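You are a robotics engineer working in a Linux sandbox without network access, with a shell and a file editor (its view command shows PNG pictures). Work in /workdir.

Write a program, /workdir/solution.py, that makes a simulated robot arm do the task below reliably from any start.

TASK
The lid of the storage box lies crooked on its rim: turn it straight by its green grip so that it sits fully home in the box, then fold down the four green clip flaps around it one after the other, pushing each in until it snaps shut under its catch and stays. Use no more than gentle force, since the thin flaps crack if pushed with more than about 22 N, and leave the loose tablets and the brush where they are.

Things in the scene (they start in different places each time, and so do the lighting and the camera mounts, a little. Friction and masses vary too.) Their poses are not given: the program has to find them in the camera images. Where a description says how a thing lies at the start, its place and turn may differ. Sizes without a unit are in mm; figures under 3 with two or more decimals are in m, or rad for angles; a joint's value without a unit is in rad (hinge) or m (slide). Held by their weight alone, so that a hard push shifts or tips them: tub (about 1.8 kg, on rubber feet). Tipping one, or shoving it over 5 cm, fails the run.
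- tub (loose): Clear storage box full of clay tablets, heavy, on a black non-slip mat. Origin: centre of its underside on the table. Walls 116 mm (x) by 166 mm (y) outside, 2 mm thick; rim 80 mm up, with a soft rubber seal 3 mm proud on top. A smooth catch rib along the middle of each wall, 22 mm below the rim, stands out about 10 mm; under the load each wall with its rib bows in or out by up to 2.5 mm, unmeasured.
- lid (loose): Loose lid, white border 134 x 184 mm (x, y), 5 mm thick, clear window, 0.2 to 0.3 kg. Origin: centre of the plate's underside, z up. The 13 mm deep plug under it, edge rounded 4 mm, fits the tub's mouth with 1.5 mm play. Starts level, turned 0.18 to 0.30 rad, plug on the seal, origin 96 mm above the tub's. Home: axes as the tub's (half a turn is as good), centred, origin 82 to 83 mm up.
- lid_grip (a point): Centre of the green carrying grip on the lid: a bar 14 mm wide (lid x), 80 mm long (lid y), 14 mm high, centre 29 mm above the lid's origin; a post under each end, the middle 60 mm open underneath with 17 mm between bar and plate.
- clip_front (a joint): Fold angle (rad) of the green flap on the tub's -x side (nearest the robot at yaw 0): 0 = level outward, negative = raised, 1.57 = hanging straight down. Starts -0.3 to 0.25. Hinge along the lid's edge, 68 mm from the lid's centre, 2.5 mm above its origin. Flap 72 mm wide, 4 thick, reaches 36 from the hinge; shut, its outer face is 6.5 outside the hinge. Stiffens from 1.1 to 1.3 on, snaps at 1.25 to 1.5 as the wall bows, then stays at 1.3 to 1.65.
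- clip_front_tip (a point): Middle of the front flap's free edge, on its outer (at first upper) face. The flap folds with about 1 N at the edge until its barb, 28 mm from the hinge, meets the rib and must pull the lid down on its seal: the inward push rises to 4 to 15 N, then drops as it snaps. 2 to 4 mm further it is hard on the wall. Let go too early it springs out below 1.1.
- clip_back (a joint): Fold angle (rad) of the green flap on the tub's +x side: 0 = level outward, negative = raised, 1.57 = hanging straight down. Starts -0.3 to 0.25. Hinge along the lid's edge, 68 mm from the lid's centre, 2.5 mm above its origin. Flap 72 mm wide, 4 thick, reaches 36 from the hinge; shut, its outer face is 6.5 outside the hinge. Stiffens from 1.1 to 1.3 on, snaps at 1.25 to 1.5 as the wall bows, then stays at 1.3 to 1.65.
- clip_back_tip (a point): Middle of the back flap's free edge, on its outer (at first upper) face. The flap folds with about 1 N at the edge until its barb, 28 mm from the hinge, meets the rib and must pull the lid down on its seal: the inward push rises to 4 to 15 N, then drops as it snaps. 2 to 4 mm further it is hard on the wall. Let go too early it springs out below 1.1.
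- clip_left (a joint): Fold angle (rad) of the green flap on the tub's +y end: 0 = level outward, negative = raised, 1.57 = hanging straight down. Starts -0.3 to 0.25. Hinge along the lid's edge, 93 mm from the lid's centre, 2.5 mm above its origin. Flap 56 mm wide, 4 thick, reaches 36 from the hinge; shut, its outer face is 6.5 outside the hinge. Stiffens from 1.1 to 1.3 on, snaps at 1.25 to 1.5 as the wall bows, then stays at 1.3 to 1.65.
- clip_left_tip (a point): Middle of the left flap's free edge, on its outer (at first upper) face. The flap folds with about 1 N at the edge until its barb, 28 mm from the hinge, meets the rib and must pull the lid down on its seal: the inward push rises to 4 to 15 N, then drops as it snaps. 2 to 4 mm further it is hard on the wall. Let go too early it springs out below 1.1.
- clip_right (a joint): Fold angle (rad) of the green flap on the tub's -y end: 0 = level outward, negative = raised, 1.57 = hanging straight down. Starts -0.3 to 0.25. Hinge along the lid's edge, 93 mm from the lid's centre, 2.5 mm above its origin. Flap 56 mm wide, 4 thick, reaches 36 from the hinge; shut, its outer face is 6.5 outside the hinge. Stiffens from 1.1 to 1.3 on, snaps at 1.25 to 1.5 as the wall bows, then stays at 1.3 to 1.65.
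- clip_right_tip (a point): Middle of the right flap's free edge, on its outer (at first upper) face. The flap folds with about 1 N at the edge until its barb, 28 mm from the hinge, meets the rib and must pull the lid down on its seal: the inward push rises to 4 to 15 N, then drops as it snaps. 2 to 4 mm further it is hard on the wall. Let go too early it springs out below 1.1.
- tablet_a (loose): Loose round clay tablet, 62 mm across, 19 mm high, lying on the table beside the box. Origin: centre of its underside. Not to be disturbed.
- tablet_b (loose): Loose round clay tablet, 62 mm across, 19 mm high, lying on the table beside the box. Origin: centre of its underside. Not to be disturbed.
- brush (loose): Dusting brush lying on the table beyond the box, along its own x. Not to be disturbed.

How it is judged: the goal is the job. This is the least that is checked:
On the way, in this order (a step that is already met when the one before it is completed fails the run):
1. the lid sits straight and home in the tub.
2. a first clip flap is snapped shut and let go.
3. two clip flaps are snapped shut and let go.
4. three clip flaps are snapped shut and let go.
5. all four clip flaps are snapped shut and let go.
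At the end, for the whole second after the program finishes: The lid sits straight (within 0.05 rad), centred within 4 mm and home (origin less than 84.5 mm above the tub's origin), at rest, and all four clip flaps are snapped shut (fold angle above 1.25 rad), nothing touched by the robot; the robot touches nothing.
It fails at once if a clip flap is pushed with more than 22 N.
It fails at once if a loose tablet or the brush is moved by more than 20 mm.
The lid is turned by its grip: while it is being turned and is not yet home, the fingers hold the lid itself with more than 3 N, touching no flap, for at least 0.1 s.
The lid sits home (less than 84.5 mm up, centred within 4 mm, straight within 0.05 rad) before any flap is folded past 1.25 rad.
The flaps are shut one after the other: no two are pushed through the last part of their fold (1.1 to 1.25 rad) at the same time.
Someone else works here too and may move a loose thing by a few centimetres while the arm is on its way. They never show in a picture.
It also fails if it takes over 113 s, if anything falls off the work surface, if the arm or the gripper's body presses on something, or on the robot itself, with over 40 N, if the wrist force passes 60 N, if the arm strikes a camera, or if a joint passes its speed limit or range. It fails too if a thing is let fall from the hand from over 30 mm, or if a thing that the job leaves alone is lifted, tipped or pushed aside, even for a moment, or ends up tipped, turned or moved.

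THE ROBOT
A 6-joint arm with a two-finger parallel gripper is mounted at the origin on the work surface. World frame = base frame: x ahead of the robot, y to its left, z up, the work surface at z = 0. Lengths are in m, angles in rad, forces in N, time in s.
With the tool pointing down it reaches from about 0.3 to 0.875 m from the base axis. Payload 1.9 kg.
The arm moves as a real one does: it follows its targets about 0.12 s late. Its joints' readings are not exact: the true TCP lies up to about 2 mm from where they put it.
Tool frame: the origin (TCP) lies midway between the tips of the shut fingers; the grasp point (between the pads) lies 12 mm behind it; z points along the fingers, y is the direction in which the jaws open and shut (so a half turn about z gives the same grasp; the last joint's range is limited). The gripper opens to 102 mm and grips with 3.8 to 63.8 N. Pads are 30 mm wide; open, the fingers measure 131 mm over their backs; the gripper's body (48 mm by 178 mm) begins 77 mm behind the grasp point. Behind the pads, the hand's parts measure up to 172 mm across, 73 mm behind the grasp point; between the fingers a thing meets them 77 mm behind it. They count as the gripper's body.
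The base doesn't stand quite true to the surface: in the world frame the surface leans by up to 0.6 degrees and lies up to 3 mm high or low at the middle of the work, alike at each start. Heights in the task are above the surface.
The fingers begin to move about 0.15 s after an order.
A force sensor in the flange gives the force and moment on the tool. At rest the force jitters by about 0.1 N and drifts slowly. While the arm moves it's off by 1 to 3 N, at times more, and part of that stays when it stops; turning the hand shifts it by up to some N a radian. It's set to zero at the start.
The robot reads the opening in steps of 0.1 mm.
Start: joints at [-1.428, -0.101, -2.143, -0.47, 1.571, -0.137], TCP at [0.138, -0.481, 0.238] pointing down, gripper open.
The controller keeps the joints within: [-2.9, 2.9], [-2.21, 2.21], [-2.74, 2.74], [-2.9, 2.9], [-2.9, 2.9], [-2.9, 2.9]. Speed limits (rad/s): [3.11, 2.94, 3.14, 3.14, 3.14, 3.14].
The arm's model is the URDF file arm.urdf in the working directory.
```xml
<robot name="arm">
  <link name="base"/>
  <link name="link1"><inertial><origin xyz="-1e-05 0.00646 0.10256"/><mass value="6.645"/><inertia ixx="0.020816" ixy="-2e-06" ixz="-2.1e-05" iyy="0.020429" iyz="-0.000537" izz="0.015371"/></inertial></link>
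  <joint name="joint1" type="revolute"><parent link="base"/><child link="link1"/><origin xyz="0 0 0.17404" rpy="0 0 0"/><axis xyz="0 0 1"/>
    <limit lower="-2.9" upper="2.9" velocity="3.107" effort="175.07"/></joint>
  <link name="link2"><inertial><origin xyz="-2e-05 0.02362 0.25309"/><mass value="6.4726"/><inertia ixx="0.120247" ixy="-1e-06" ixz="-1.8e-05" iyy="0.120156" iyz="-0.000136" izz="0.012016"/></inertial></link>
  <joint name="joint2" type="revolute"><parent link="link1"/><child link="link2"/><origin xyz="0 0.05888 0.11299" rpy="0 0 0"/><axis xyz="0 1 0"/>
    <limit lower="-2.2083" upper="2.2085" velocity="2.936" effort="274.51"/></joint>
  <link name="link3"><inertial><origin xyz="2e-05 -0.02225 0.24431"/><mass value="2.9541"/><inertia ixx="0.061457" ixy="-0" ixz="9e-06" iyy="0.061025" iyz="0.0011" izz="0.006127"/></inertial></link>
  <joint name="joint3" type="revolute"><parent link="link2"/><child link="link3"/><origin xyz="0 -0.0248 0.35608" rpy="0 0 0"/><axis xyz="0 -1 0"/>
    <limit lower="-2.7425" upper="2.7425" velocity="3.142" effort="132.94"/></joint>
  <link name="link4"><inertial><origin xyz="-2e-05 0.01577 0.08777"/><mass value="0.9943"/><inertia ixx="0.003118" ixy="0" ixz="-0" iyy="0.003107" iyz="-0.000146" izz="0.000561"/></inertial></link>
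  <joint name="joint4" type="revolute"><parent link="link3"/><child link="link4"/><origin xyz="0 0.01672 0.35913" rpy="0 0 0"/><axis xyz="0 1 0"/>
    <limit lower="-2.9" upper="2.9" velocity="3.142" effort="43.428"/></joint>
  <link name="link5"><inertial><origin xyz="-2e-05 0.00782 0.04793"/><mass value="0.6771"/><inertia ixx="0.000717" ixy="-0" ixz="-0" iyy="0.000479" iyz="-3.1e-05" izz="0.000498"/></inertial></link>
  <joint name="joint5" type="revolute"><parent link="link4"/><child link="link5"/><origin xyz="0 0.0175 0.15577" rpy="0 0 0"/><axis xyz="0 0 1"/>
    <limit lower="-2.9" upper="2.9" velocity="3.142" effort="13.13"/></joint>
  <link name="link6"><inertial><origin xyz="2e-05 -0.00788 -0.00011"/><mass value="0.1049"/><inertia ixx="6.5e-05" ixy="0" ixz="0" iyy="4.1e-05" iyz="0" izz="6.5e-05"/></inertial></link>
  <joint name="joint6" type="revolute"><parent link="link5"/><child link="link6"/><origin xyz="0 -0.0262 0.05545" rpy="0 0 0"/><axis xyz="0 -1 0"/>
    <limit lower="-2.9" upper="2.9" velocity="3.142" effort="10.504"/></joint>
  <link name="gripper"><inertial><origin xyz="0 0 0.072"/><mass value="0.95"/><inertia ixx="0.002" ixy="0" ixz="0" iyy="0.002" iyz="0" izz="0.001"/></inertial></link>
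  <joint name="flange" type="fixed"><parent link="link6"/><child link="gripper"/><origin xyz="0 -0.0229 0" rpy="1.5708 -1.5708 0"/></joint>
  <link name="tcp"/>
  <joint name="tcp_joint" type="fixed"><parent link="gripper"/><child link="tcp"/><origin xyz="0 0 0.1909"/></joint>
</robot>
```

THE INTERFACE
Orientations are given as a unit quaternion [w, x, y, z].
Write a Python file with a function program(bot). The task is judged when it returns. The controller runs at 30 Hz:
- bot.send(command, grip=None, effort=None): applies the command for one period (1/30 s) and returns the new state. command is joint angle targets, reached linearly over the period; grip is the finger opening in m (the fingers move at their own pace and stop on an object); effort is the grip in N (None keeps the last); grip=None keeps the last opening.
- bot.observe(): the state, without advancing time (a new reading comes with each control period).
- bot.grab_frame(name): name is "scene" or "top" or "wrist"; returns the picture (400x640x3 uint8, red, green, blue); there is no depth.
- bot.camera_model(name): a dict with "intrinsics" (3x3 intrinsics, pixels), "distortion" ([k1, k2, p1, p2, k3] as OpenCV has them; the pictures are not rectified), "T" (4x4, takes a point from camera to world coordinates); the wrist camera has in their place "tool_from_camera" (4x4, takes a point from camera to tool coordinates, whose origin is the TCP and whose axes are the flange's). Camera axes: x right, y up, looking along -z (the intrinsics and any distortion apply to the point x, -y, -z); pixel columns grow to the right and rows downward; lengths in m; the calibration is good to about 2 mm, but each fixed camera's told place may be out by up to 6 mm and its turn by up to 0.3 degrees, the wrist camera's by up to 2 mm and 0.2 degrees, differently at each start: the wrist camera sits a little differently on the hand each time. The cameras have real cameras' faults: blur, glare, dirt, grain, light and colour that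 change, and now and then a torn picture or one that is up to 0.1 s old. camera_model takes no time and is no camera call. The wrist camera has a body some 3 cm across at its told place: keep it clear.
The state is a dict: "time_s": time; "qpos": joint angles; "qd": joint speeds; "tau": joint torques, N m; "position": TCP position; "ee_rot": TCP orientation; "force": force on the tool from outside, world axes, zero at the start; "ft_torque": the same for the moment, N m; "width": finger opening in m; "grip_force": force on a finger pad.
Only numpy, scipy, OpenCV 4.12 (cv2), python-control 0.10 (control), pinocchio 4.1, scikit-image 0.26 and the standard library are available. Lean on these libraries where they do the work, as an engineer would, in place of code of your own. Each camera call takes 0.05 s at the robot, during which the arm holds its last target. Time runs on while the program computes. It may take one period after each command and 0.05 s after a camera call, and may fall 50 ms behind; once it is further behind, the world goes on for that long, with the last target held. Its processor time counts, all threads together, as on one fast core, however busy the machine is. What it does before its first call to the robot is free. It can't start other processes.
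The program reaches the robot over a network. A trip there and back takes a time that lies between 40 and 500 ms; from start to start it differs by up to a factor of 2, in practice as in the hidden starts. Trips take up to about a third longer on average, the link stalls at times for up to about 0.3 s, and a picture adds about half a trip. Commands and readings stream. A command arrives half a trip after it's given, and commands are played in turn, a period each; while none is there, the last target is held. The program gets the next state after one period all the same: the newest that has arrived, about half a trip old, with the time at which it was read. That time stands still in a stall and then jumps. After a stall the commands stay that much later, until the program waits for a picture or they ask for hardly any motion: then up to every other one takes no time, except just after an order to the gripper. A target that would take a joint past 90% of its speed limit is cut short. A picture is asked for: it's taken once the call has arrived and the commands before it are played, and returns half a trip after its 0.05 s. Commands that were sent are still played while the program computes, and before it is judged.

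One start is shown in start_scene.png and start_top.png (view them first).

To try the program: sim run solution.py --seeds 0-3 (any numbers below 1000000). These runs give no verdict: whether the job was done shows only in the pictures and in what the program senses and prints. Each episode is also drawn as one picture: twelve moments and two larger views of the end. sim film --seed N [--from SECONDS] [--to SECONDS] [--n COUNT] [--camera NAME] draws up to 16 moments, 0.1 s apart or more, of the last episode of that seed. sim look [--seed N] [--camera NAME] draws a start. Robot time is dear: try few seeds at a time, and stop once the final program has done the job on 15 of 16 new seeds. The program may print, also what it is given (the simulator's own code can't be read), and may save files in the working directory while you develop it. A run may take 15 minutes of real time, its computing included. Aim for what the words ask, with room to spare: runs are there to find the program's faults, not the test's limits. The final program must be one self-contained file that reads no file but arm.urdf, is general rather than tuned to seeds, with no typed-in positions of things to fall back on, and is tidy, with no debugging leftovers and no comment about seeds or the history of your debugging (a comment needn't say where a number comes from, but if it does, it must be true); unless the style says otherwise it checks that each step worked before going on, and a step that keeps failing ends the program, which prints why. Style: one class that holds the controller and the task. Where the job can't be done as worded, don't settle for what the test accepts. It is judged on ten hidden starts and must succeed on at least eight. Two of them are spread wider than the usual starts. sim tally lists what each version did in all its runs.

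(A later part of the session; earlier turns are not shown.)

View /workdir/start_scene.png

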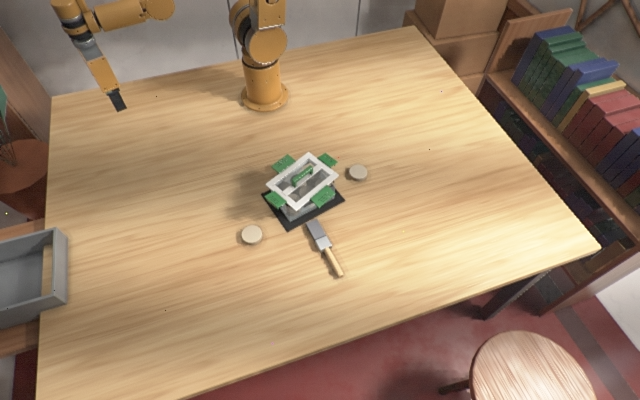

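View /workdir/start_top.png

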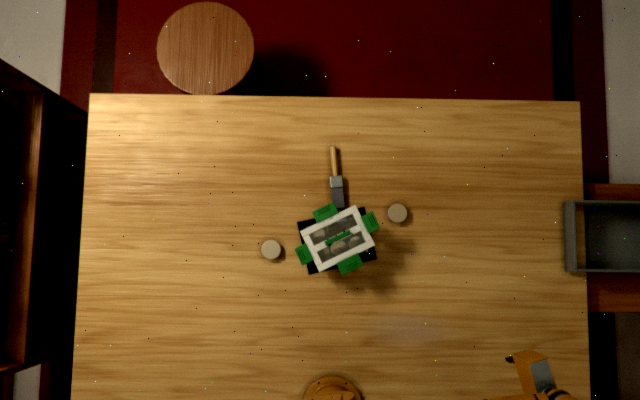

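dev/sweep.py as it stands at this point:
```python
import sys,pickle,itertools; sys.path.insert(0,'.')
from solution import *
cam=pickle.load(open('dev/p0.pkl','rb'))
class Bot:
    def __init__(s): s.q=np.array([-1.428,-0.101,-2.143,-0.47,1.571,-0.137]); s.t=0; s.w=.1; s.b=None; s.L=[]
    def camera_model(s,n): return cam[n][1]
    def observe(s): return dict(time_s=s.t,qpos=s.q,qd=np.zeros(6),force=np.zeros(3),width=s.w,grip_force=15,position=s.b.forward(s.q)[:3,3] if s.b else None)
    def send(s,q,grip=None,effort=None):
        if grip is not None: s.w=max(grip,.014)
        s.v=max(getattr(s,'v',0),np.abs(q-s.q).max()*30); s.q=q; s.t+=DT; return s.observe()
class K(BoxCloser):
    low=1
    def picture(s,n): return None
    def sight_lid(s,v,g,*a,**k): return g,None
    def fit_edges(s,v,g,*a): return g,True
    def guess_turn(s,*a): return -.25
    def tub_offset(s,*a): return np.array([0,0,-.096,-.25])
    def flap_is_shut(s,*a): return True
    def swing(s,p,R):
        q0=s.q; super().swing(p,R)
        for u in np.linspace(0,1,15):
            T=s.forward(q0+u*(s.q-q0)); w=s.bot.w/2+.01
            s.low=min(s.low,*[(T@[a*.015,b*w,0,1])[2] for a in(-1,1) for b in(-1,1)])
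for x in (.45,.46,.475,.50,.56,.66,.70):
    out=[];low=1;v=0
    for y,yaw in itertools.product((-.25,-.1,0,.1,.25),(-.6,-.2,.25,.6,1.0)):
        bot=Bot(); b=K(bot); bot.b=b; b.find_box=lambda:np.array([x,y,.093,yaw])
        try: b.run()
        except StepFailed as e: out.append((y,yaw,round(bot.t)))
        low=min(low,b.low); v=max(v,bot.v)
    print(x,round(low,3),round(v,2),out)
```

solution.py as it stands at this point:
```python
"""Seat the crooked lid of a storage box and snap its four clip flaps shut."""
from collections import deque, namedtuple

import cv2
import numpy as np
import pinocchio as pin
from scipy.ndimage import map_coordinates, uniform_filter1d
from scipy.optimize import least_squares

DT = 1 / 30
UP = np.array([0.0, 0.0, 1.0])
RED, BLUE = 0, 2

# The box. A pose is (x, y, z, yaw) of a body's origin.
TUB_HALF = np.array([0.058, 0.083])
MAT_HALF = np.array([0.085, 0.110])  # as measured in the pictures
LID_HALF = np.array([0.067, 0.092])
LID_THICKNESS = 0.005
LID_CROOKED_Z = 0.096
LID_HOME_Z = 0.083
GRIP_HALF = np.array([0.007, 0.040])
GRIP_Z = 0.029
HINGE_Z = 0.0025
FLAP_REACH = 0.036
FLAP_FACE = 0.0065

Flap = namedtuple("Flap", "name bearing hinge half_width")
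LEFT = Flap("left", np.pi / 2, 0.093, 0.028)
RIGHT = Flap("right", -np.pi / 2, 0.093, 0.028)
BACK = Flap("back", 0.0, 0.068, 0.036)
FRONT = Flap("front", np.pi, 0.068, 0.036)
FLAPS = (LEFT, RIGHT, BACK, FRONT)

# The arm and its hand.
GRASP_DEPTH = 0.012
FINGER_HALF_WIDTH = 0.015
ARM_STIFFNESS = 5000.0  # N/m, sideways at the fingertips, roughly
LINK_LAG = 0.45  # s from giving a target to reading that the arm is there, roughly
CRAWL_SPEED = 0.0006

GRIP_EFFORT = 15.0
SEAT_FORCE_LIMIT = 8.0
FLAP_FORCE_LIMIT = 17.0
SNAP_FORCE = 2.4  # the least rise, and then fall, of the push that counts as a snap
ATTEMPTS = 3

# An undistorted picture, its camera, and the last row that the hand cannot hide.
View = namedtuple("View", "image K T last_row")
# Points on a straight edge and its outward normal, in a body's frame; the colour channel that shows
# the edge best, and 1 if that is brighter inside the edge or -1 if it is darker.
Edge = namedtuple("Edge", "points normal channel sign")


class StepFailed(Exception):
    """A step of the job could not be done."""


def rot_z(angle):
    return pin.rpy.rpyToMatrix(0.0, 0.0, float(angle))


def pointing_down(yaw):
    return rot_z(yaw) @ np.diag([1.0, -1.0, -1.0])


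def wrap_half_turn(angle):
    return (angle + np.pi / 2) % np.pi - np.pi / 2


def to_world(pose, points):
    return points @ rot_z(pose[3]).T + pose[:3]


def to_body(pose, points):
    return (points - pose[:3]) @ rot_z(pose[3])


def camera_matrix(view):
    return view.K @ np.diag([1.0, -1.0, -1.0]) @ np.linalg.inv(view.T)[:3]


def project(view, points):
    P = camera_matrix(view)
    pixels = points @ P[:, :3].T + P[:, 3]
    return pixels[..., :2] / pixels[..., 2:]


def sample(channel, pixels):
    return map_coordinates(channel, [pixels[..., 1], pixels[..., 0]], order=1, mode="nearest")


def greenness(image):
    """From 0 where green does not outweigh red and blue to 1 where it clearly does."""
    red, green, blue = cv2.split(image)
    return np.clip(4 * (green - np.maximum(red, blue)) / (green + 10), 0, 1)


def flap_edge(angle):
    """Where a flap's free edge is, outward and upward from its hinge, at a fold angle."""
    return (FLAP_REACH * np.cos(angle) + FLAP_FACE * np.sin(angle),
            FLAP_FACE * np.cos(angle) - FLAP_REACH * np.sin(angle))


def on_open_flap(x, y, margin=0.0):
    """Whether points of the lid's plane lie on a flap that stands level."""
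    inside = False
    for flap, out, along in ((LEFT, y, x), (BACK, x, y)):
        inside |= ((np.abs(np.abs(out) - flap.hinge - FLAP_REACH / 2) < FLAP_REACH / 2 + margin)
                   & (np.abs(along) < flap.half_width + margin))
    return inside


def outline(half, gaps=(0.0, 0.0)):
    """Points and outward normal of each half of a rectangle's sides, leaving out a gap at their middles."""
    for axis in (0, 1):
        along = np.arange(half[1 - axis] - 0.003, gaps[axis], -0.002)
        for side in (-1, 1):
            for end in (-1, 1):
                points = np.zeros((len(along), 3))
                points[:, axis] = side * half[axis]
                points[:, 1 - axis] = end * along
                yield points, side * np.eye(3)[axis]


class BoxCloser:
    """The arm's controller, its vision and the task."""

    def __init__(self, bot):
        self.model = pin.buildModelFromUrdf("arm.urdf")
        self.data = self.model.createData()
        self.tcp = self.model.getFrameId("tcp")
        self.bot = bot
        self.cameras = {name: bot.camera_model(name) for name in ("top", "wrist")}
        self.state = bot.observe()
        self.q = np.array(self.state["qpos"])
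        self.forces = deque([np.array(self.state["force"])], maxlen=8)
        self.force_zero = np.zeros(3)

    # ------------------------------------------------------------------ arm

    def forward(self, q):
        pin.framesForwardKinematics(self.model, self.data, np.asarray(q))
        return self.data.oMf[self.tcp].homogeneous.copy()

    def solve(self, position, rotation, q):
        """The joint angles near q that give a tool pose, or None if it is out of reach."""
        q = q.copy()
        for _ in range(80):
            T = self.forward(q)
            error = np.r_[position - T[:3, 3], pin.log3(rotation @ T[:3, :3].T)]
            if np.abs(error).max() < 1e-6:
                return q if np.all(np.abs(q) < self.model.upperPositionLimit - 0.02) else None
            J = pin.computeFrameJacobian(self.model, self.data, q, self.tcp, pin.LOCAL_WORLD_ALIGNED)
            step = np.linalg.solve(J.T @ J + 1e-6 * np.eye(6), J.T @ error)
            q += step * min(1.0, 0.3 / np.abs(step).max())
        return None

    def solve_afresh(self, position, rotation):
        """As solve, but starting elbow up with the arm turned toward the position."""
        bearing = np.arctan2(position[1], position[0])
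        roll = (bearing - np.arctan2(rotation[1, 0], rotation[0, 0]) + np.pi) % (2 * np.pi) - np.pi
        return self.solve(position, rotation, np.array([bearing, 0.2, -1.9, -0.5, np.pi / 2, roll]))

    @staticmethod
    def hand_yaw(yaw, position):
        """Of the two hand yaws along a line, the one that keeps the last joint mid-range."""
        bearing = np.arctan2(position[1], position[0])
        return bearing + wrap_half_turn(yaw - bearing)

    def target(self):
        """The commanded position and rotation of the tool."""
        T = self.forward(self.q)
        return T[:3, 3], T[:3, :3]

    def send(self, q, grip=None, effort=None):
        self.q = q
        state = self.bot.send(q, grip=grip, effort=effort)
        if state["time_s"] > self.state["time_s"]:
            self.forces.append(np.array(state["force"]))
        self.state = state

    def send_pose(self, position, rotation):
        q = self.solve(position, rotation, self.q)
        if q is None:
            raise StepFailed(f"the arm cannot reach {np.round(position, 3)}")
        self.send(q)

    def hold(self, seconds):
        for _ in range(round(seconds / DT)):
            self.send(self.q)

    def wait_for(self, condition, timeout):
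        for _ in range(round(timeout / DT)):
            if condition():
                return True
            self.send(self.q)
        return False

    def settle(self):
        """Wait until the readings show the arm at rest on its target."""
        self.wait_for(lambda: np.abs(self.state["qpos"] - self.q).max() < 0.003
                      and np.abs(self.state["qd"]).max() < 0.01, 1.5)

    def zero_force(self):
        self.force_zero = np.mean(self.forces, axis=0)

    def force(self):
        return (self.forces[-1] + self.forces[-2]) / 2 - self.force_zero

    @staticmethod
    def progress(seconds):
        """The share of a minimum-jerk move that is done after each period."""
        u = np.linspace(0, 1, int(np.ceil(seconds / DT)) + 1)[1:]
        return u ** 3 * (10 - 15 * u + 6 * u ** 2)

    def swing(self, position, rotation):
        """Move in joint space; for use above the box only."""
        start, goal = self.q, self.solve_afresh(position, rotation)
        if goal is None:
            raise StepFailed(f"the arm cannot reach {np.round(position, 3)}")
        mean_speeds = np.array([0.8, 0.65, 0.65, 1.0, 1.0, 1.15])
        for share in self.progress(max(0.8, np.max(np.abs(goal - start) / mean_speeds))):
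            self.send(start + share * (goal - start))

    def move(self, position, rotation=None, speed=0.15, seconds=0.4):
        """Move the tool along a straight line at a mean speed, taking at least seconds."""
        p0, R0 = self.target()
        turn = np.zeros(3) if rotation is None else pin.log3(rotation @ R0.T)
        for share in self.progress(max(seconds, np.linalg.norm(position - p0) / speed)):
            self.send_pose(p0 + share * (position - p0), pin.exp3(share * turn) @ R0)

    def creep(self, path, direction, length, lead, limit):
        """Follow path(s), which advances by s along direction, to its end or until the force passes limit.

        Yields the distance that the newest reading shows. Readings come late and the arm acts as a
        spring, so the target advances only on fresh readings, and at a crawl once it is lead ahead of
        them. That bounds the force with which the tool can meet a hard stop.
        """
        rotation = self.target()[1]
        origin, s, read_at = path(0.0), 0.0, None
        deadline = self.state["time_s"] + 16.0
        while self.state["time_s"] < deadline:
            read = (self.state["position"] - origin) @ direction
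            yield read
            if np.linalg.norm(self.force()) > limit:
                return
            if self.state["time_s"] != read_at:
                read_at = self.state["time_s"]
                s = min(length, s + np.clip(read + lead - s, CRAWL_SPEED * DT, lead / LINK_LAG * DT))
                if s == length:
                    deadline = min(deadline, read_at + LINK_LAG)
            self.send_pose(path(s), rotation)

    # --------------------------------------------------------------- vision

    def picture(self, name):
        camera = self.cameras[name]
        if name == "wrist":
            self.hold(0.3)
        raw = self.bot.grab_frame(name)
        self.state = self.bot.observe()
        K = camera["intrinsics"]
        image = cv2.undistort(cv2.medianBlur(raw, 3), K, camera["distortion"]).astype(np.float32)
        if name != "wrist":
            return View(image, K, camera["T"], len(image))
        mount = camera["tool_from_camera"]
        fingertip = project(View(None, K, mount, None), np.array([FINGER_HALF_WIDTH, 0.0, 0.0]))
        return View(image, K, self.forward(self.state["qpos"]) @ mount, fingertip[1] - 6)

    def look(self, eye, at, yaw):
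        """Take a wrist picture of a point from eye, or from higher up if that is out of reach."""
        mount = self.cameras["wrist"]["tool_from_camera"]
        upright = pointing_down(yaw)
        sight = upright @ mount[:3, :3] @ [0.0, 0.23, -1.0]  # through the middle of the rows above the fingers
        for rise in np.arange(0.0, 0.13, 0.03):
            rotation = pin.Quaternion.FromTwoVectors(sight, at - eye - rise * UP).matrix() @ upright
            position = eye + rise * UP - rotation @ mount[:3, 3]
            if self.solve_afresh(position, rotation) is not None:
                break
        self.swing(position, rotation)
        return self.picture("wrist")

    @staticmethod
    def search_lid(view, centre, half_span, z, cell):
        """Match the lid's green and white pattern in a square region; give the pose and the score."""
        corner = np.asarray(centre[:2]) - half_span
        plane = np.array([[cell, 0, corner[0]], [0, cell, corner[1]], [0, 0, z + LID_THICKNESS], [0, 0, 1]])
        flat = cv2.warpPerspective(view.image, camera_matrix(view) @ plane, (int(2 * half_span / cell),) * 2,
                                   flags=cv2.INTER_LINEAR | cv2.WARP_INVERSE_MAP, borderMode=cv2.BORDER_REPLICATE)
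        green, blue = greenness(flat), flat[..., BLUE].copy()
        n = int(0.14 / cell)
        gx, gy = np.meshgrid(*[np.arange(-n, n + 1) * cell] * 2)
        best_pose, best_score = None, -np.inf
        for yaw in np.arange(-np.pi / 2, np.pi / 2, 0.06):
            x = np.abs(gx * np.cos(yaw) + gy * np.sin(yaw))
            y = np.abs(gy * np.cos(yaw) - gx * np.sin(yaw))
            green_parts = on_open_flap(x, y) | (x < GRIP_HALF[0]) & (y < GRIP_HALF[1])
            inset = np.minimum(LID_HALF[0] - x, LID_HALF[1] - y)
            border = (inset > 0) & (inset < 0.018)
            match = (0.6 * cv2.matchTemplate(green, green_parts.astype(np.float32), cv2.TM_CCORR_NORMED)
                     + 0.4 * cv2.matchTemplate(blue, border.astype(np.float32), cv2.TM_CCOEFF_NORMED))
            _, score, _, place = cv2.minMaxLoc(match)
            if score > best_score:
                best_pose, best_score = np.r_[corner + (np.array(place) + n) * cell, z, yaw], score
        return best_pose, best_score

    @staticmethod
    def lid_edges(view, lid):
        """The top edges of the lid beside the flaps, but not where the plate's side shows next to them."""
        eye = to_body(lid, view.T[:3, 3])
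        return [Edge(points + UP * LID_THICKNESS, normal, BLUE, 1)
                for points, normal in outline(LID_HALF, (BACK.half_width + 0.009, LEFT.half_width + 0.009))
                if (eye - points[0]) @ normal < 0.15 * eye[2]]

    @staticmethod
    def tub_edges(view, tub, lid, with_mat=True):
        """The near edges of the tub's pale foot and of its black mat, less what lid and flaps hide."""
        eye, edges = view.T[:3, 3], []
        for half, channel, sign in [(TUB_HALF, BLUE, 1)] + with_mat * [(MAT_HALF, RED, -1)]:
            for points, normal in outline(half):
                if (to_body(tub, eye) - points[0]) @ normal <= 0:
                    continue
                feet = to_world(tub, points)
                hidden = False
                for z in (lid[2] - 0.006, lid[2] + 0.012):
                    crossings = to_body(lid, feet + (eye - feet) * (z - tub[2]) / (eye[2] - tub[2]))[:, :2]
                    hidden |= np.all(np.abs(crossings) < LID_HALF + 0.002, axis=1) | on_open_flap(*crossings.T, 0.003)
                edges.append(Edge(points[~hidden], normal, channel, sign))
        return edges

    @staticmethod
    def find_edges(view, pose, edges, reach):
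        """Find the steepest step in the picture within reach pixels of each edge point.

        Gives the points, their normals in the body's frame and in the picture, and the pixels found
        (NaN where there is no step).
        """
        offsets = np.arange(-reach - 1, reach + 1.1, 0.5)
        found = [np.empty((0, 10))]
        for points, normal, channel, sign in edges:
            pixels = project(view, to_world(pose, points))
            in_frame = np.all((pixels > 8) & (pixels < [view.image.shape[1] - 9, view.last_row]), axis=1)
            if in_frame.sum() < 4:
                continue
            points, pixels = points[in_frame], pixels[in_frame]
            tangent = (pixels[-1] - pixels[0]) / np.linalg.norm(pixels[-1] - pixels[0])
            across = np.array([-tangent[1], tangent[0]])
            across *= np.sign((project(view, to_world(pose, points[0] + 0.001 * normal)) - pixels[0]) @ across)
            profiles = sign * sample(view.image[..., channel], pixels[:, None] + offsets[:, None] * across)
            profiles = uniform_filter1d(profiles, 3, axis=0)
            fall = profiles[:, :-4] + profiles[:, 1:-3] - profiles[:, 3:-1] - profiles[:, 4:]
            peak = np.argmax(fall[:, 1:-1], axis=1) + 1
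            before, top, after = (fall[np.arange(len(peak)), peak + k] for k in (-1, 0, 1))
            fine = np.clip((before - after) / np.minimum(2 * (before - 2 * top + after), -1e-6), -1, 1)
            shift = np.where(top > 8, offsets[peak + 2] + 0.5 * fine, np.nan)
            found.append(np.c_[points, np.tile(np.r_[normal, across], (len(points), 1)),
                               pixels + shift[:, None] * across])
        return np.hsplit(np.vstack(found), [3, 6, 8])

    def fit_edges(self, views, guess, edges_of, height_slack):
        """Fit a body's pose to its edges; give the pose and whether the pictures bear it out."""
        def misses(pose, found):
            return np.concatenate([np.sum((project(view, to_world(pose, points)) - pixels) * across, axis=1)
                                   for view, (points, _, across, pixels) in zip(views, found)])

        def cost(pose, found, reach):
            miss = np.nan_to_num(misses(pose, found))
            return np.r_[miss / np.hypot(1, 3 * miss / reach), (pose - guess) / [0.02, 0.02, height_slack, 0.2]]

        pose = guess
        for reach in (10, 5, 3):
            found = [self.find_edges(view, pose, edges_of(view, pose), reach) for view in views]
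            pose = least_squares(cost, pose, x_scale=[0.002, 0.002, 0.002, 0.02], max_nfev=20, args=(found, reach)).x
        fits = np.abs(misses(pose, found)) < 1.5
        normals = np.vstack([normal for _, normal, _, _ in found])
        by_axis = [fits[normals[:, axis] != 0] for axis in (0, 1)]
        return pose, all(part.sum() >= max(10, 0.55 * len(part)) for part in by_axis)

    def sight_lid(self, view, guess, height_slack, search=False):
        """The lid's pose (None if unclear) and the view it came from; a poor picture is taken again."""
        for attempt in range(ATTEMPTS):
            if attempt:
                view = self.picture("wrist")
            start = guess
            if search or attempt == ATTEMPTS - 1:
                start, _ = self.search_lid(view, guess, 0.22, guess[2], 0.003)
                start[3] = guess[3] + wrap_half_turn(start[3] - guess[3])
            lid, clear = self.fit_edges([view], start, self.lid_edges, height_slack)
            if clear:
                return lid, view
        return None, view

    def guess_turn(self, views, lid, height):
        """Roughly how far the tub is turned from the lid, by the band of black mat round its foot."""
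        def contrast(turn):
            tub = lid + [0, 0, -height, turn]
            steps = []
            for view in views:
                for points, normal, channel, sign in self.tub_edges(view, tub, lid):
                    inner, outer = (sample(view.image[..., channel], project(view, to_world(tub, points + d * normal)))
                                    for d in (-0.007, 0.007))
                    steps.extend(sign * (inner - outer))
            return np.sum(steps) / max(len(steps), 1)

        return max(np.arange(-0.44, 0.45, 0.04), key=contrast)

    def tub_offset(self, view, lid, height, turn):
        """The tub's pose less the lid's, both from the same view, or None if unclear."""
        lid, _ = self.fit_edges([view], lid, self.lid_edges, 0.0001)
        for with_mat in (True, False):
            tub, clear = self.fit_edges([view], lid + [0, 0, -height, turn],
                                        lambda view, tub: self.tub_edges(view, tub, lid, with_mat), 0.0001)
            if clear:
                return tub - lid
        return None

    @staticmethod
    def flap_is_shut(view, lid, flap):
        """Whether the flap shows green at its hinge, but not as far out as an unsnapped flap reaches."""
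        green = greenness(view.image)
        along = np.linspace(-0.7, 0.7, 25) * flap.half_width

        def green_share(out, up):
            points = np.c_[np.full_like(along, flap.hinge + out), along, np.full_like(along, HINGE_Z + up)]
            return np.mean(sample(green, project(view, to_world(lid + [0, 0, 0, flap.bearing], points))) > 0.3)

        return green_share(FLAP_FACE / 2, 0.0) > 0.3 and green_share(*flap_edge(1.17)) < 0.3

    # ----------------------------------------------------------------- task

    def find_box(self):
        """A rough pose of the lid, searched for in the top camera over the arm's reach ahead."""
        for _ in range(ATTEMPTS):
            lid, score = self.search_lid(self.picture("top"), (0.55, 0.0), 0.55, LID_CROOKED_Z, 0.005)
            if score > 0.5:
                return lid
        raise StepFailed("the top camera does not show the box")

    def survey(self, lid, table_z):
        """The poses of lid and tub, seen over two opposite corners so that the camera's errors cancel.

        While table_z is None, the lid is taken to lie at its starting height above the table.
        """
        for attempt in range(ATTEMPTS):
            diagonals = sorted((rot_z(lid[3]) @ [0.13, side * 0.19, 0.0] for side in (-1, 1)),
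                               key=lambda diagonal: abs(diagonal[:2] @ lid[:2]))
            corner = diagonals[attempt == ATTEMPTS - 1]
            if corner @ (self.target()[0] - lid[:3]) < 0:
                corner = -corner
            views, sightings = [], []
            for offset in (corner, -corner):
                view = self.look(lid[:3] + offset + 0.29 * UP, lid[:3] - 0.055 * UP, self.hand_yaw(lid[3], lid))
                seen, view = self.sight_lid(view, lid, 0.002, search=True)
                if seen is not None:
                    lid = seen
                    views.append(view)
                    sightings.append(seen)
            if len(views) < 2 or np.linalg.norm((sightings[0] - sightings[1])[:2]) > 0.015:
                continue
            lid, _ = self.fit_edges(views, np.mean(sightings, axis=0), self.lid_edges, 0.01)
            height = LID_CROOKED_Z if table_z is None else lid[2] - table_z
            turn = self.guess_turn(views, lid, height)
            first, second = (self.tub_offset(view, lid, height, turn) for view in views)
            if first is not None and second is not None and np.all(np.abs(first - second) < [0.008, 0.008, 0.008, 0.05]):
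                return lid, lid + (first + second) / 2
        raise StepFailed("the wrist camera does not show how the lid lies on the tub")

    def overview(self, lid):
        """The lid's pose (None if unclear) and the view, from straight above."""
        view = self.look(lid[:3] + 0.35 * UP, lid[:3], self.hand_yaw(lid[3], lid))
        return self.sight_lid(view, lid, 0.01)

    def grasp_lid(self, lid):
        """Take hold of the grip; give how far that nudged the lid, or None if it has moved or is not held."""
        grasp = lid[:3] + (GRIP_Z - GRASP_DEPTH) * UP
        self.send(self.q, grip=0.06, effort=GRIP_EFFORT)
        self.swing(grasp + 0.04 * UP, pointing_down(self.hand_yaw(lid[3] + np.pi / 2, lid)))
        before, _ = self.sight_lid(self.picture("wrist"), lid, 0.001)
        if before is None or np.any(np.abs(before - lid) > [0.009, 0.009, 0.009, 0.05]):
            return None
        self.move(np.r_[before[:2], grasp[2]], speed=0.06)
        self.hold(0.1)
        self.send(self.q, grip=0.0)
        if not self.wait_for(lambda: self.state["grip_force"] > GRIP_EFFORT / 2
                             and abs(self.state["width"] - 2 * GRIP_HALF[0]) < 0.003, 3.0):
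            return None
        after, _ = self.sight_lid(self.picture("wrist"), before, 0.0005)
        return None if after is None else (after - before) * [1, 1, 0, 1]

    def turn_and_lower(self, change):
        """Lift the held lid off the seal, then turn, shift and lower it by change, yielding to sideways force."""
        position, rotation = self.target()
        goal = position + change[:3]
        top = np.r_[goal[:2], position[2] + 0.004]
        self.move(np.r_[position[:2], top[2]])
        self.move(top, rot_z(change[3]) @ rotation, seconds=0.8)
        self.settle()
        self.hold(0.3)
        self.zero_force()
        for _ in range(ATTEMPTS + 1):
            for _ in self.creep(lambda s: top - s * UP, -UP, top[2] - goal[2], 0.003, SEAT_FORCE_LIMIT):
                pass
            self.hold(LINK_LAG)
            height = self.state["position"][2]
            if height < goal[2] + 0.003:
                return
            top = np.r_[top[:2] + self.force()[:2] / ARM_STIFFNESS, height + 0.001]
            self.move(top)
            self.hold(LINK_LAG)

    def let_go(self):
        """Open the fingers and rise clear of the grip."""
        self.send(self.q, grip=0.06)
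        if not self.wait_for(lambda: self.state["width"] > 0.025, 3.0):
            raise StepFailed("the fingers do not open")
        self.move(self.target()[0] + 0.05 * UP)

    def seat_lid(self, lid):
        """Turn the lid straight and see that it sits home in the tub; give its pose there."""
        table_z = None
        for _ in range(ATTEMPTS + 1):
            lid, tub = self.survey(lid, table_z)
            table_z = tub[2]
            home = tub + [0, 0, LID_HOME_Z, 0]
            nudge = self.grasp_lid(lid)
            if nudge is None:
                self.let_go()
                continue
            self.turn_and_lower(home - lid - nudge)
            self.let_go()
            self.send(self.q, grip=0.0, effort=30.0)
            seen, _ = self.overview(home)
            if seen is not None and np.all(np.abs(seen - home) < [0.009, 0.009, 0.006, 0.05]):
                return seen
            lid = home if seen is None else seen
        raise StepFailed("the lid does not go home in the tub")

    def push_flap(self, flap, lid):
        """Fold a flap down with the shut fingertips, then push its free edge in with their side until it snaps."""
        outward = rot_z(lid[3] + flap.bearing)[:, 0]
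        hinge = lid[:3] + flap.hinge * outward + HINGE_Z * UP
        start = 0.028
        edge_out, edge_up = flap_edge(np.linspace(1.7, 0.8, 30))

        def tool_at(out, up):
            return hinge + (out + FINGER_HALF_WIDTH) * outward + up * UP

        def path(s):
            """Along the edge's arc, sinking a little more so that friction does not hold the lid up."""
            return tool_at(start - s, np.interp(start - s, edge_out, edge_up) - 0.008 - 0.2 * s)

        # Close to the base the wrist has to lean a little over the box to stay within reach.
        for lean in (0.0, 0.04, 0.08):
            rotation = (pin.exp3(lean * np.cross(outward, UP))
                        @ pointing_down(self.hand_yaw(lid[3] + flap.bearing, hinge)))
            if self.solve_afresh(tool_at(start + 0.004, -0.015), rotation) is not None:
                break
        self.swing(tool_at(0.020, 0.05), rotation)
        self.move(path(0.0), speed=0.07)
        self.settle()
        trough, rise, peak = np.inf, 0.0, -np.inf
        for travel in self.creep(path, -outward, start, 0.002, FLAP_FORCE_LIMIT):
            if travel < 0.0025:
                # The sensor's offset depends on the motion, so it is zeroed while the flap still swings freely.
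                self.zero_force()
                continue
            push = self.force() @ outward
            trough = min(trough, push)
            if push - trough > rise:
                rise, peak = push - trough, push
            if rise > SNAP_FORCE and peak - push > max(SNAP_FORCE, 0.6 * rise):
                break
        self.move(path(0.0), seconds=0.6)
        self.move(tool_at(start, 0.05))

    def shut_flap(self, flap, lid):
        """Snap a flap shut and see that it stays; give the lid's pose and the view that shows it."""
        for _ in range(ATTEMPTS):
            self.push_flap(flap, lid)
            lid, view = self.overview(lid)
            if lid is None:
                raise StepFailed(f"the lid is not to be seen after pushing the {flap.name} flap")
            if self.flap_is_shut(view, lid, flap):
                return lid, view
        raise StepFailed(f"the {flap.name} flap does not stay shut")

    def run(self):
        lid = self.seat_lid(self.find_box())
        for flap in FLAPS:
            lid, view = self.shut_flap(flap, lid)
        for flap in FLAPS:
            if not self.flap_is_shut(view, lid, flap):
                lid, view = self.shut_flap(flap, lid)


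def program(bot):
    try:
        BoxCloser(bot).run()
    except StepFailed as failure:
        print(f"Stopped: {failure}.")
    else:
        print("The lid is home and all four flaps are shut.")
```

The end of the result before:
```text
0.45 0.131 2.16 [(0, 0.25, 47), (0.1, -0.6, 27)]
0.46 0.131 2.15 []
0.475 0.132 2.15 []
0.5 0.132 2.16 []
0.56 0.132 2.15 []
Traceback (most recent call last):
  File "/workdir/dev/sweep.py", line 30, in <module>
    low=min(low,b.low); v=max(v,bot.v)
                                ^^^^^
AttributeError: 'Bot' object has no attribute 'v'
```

```bash
cd /workdir; python3 - <<'E'
s=open('solution.py').read()
s=s.replace('''from eye, or from higher up if that is out of reach."""''','''from eye, or from more nearly above it if that is out of reach."""''')
s=s.replace('''        for rise in np.arange(0.0, 0.13, 0.03):
            rotation = pin.Quaternion.FromTwoVectors(sight, at - eye - rise * UP).matrix() @ upright
            position = eye + rise * UP - rotation @ mount[:3, 3]
''','''        for place in np.linspace(eye, at + 0.38 * UP, 11):
            rotation = pin.Quaternion.FromTwoVectors(sight, at - place).matrix() @ upright
            position = place - rotation @ mount[:3, 3]
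''')
open('solution.py','w').write(s)
s=open('dev/sweep.py').read()
s=s.replace("s.L=[]","s.v=0").replace("        for u in np.linspace(0,1,15):","        if s.bot.w>.02:\n          for u in np.linspace(0,1,15):").replace("super().swing(p,R)","super().swing(p,R); s.qm=np.maximum(getattr(s,'qm',0),np.abs(s.q))")
s=s.replace("    def picture","    def look(s,eye,at,yaw):\n        super().look(eye,at,yaw); global dev; dev=max(dev,np.linalg.norm((s.forward(s.q)@cam['wrist'][1]['tool_from_camera'])[:3,3]-eye))\n    def picture").replace("out=[];","out=[];dev=0;").replace("round(v,2),","round(v,2),round(dev,3),").replace(".56,.66",".56,.62,.66")
open('dev/sweep.py','w').write(s)
E
python3 dev/sweep.py
```

```text
0.45 0.15 2.16 0.0 [(0, 0.25, 47), (0.1, -0.6, 27)]
0.46 0.15 2.15 0.0 []
0.475 0.15 2.15 0.0 []
0.5 0.15 2.16 0.0 []
0.56 0.15 2.15 0.0 []
0.62 0.15 2.16 0.047 []
0.66 0.15 2.16 0.07 []
0.7 0.15 2.16 0.093 []
```

```bash
cd /workdir; cat solution.py dev/wrap.txt > dev/run.py; sim run dev/run.py --seeds 3,5,7,8
```

```text
seed 3: ran (54.34 s, 0.38 s of it while the program computed)
  peaks (forces smoothed over 0.04 s; joint_speed as a share of its limit): {'wrist_N': 7.83, 'joint_speed': 0.66}
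  printed:
    0.2 top [ 0.58   -0.015   0.096   0.2892]
    3.6 offset [ 0.5821 -0.0157  0.093   0.2431] [ 0.0039  0.0027 -0.096  -0.2058]
    3.6 offset [ 0.5821 -0.0157  0.093   0.2431] [ 0.0039  0.0018 -0.096  -0.195 ]
    7.3 nudge [-0.0005 -0.0003  0.     -0.0155] [-0.0021  0.0039  0.017 ]
    12.3 end lid travel 16.7 peak 4.0 [-1.  -1.1  3.4]
    15.6 overview [-0.0011  0.0021 -0.0001  0.0164]
    15.6 shut 0000
    21.7 end left travel 13.7 peak 3.4 [-0.2  0.8 -0.2]
    24.6 shut 1000
    32.0 end right travel 18.3 peak 6.1 [ 0.3 -0.4 -0.6]
    35.1 shut 1100
    41.5 end back travel 15.4 peak 7.6 [ 2.   0.3 -1.1]
    44.2 shut 1110
    50.2 end front travel 15.3 peak 3.6 [-0.5  0.3 -0.4]
    52.7 shut 1111
    DONE
    log 2373
seed 5: ran (58.38 s, 0.41 s of it while the program computed)
  peaks (forces smoothed over 0.04 s; joint_speed as a share of its limit): {'wrist_N': 9.81, 'joint_speed': 0.67}
  printed:
    0.5 top [ 0.535  -0.01    0.096  -0.0108]
    4.4 offset [ 0.5375 -0.0165  0.0915 -0.012 ] [ 0.0054  0.0023 -0.096  -0.1923]
    4.4 offset [ 0.5375 -0.0165  0.0915 -0.012 ] [ 0.0046  0.001  -0.096  -0.1801]
    8.7 nudge [-0.0012 -0.0002  0.     -0.0182] [-0.0031  0.0034  0.017 ]
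    13.8 end lid travel 16.7 peak 6.5 [-2.9 -3.7  5.1]
    17.3 overview [-0.0001  0.0013 -0.0008  0.0175]
    17.3 shut 0000
    23.2 end left travel 11.3 peak 3.8 [-0.   1.1 -0.3]
    26.3 shut 1000
    34.1 end right travel 13.6 peak 9.1 [-0.5 -2.8 -1.3]
    37.2 shut 1100
    45.1 end back travel 19.4 peak 8.3 [ 2.1  0.1 -2.1]
    48.1 shut 1110
    53.7 end front travel 11.1 peak 4.2 [-0.3 -0.4  0.2]
    56.5 shut 1111
    DONE
    log 1905
seed 7: ran (58.56 s, 0.39 s of it while the program computed)
  peaks (forces smoothed over 0.04 s; joint_speed as a share of its limit): {'wrist_N': 8.94, 'joint_speed': 0.67}
  printed:
    0.3 top [0.51   0.19   0.096  0.0492]
    4.5 UNCLEAR lid_edges [0.5143 0.1839 0.0926 0.0523]
    4.5 offset [0.5143 0.1839 0.0926 0.0523] [-0.0011 -0.0012 -0.096  -0.2704]
    4.5 offset [0.5143 0.1839 0.0926 0.0523] [ 0.0018 -0.0035 -0.096  -0.2814]
    9.2 nudge [ 0.0009  0.0004 -0.     -0.0014] [-0.      0.0053  0.017 ]
    14.5 end lid travel 16.7 peak 4.9 [-2.6 -1.8  3.9]
    17.8 overview [-0.0006  0.0036 -0.0012  0.002 ]
    17.8 shut 0000
    24.0 end left travel 12.0 peak 6.2 [ 0.7  1.1 -1.9]
    27.1 shut 1000
    34.4 end right travel 16.0 peak 5.0 [-0.   0.4  0.4]
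    37.8 shut 1100
    44.7 end back travel 14.8 peak 9.2 [ 2.4 -0.  -2.3]
    47.5 shut 1110
    54.1 end front travel 16.4 peak 3.4 [-0.5 -0.  -0.2]
    56.8 shut 1111
    DONE
    log 8008
seed 8: ran (55.65 s, 0.41 s of it while the program computed)
  peaks (forces smoothed over 0.04 s; joint_speed as a share of its limit): {'wrist_N': 8.37, 'joint_speed': 0.66}
  printed:
    0.2 top [0.61   0.07   0.096  0.4692]
    3.8 offset [0.6099 0.0646 0.0936 0.4276] [-0.0028  0.0037 -0.096  -0.2317]
    3.8 offset [0.6099 0.0646 0.0936 0.4276] [-0.0027  0.0005 -0.096  -0.2175]
    7.5 nudge [-0.0001 -0.0002  0.     -0.0201] [-0.0024  0.0064  0.017 ]
    12.5 end lid travel 16.6 peak 8.3 [ 0.8 -6.   5.6]
    15.8 overview [-0.0015  0.0031 -0.0017  0.0186]
    15.8 shut 0000
    22.6 end left travel 16.1 peak 3.8 [ 1.   0.6 -0.6]
    25.5 shut 1000
    32.3 end right travel 15.1 peak 7.2 [ 0.2 -0.6  0.2]
    35.2 shut 1100
    41.7 end back travel 15.5 peak 8.2 [ 1.1  0.9 -1. ]
    44.5 shut 1110
    51.5 end front travel 18.4 peak 4.4 [-0.6 -0.8 -1. ]
    54.0 shut 1111
    DONE
    log 9165
seed 3 drawn, picture: /workdir/pics/film_11_3.png
seed 5 drawn, picture: /workdir/pics/film_11_5.png
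seed 7 drawn, picture: /workdir/pics/film_11_7.png
seed 8 drawn, picture: /workdir/pics/film_11_8.png
4 run
```

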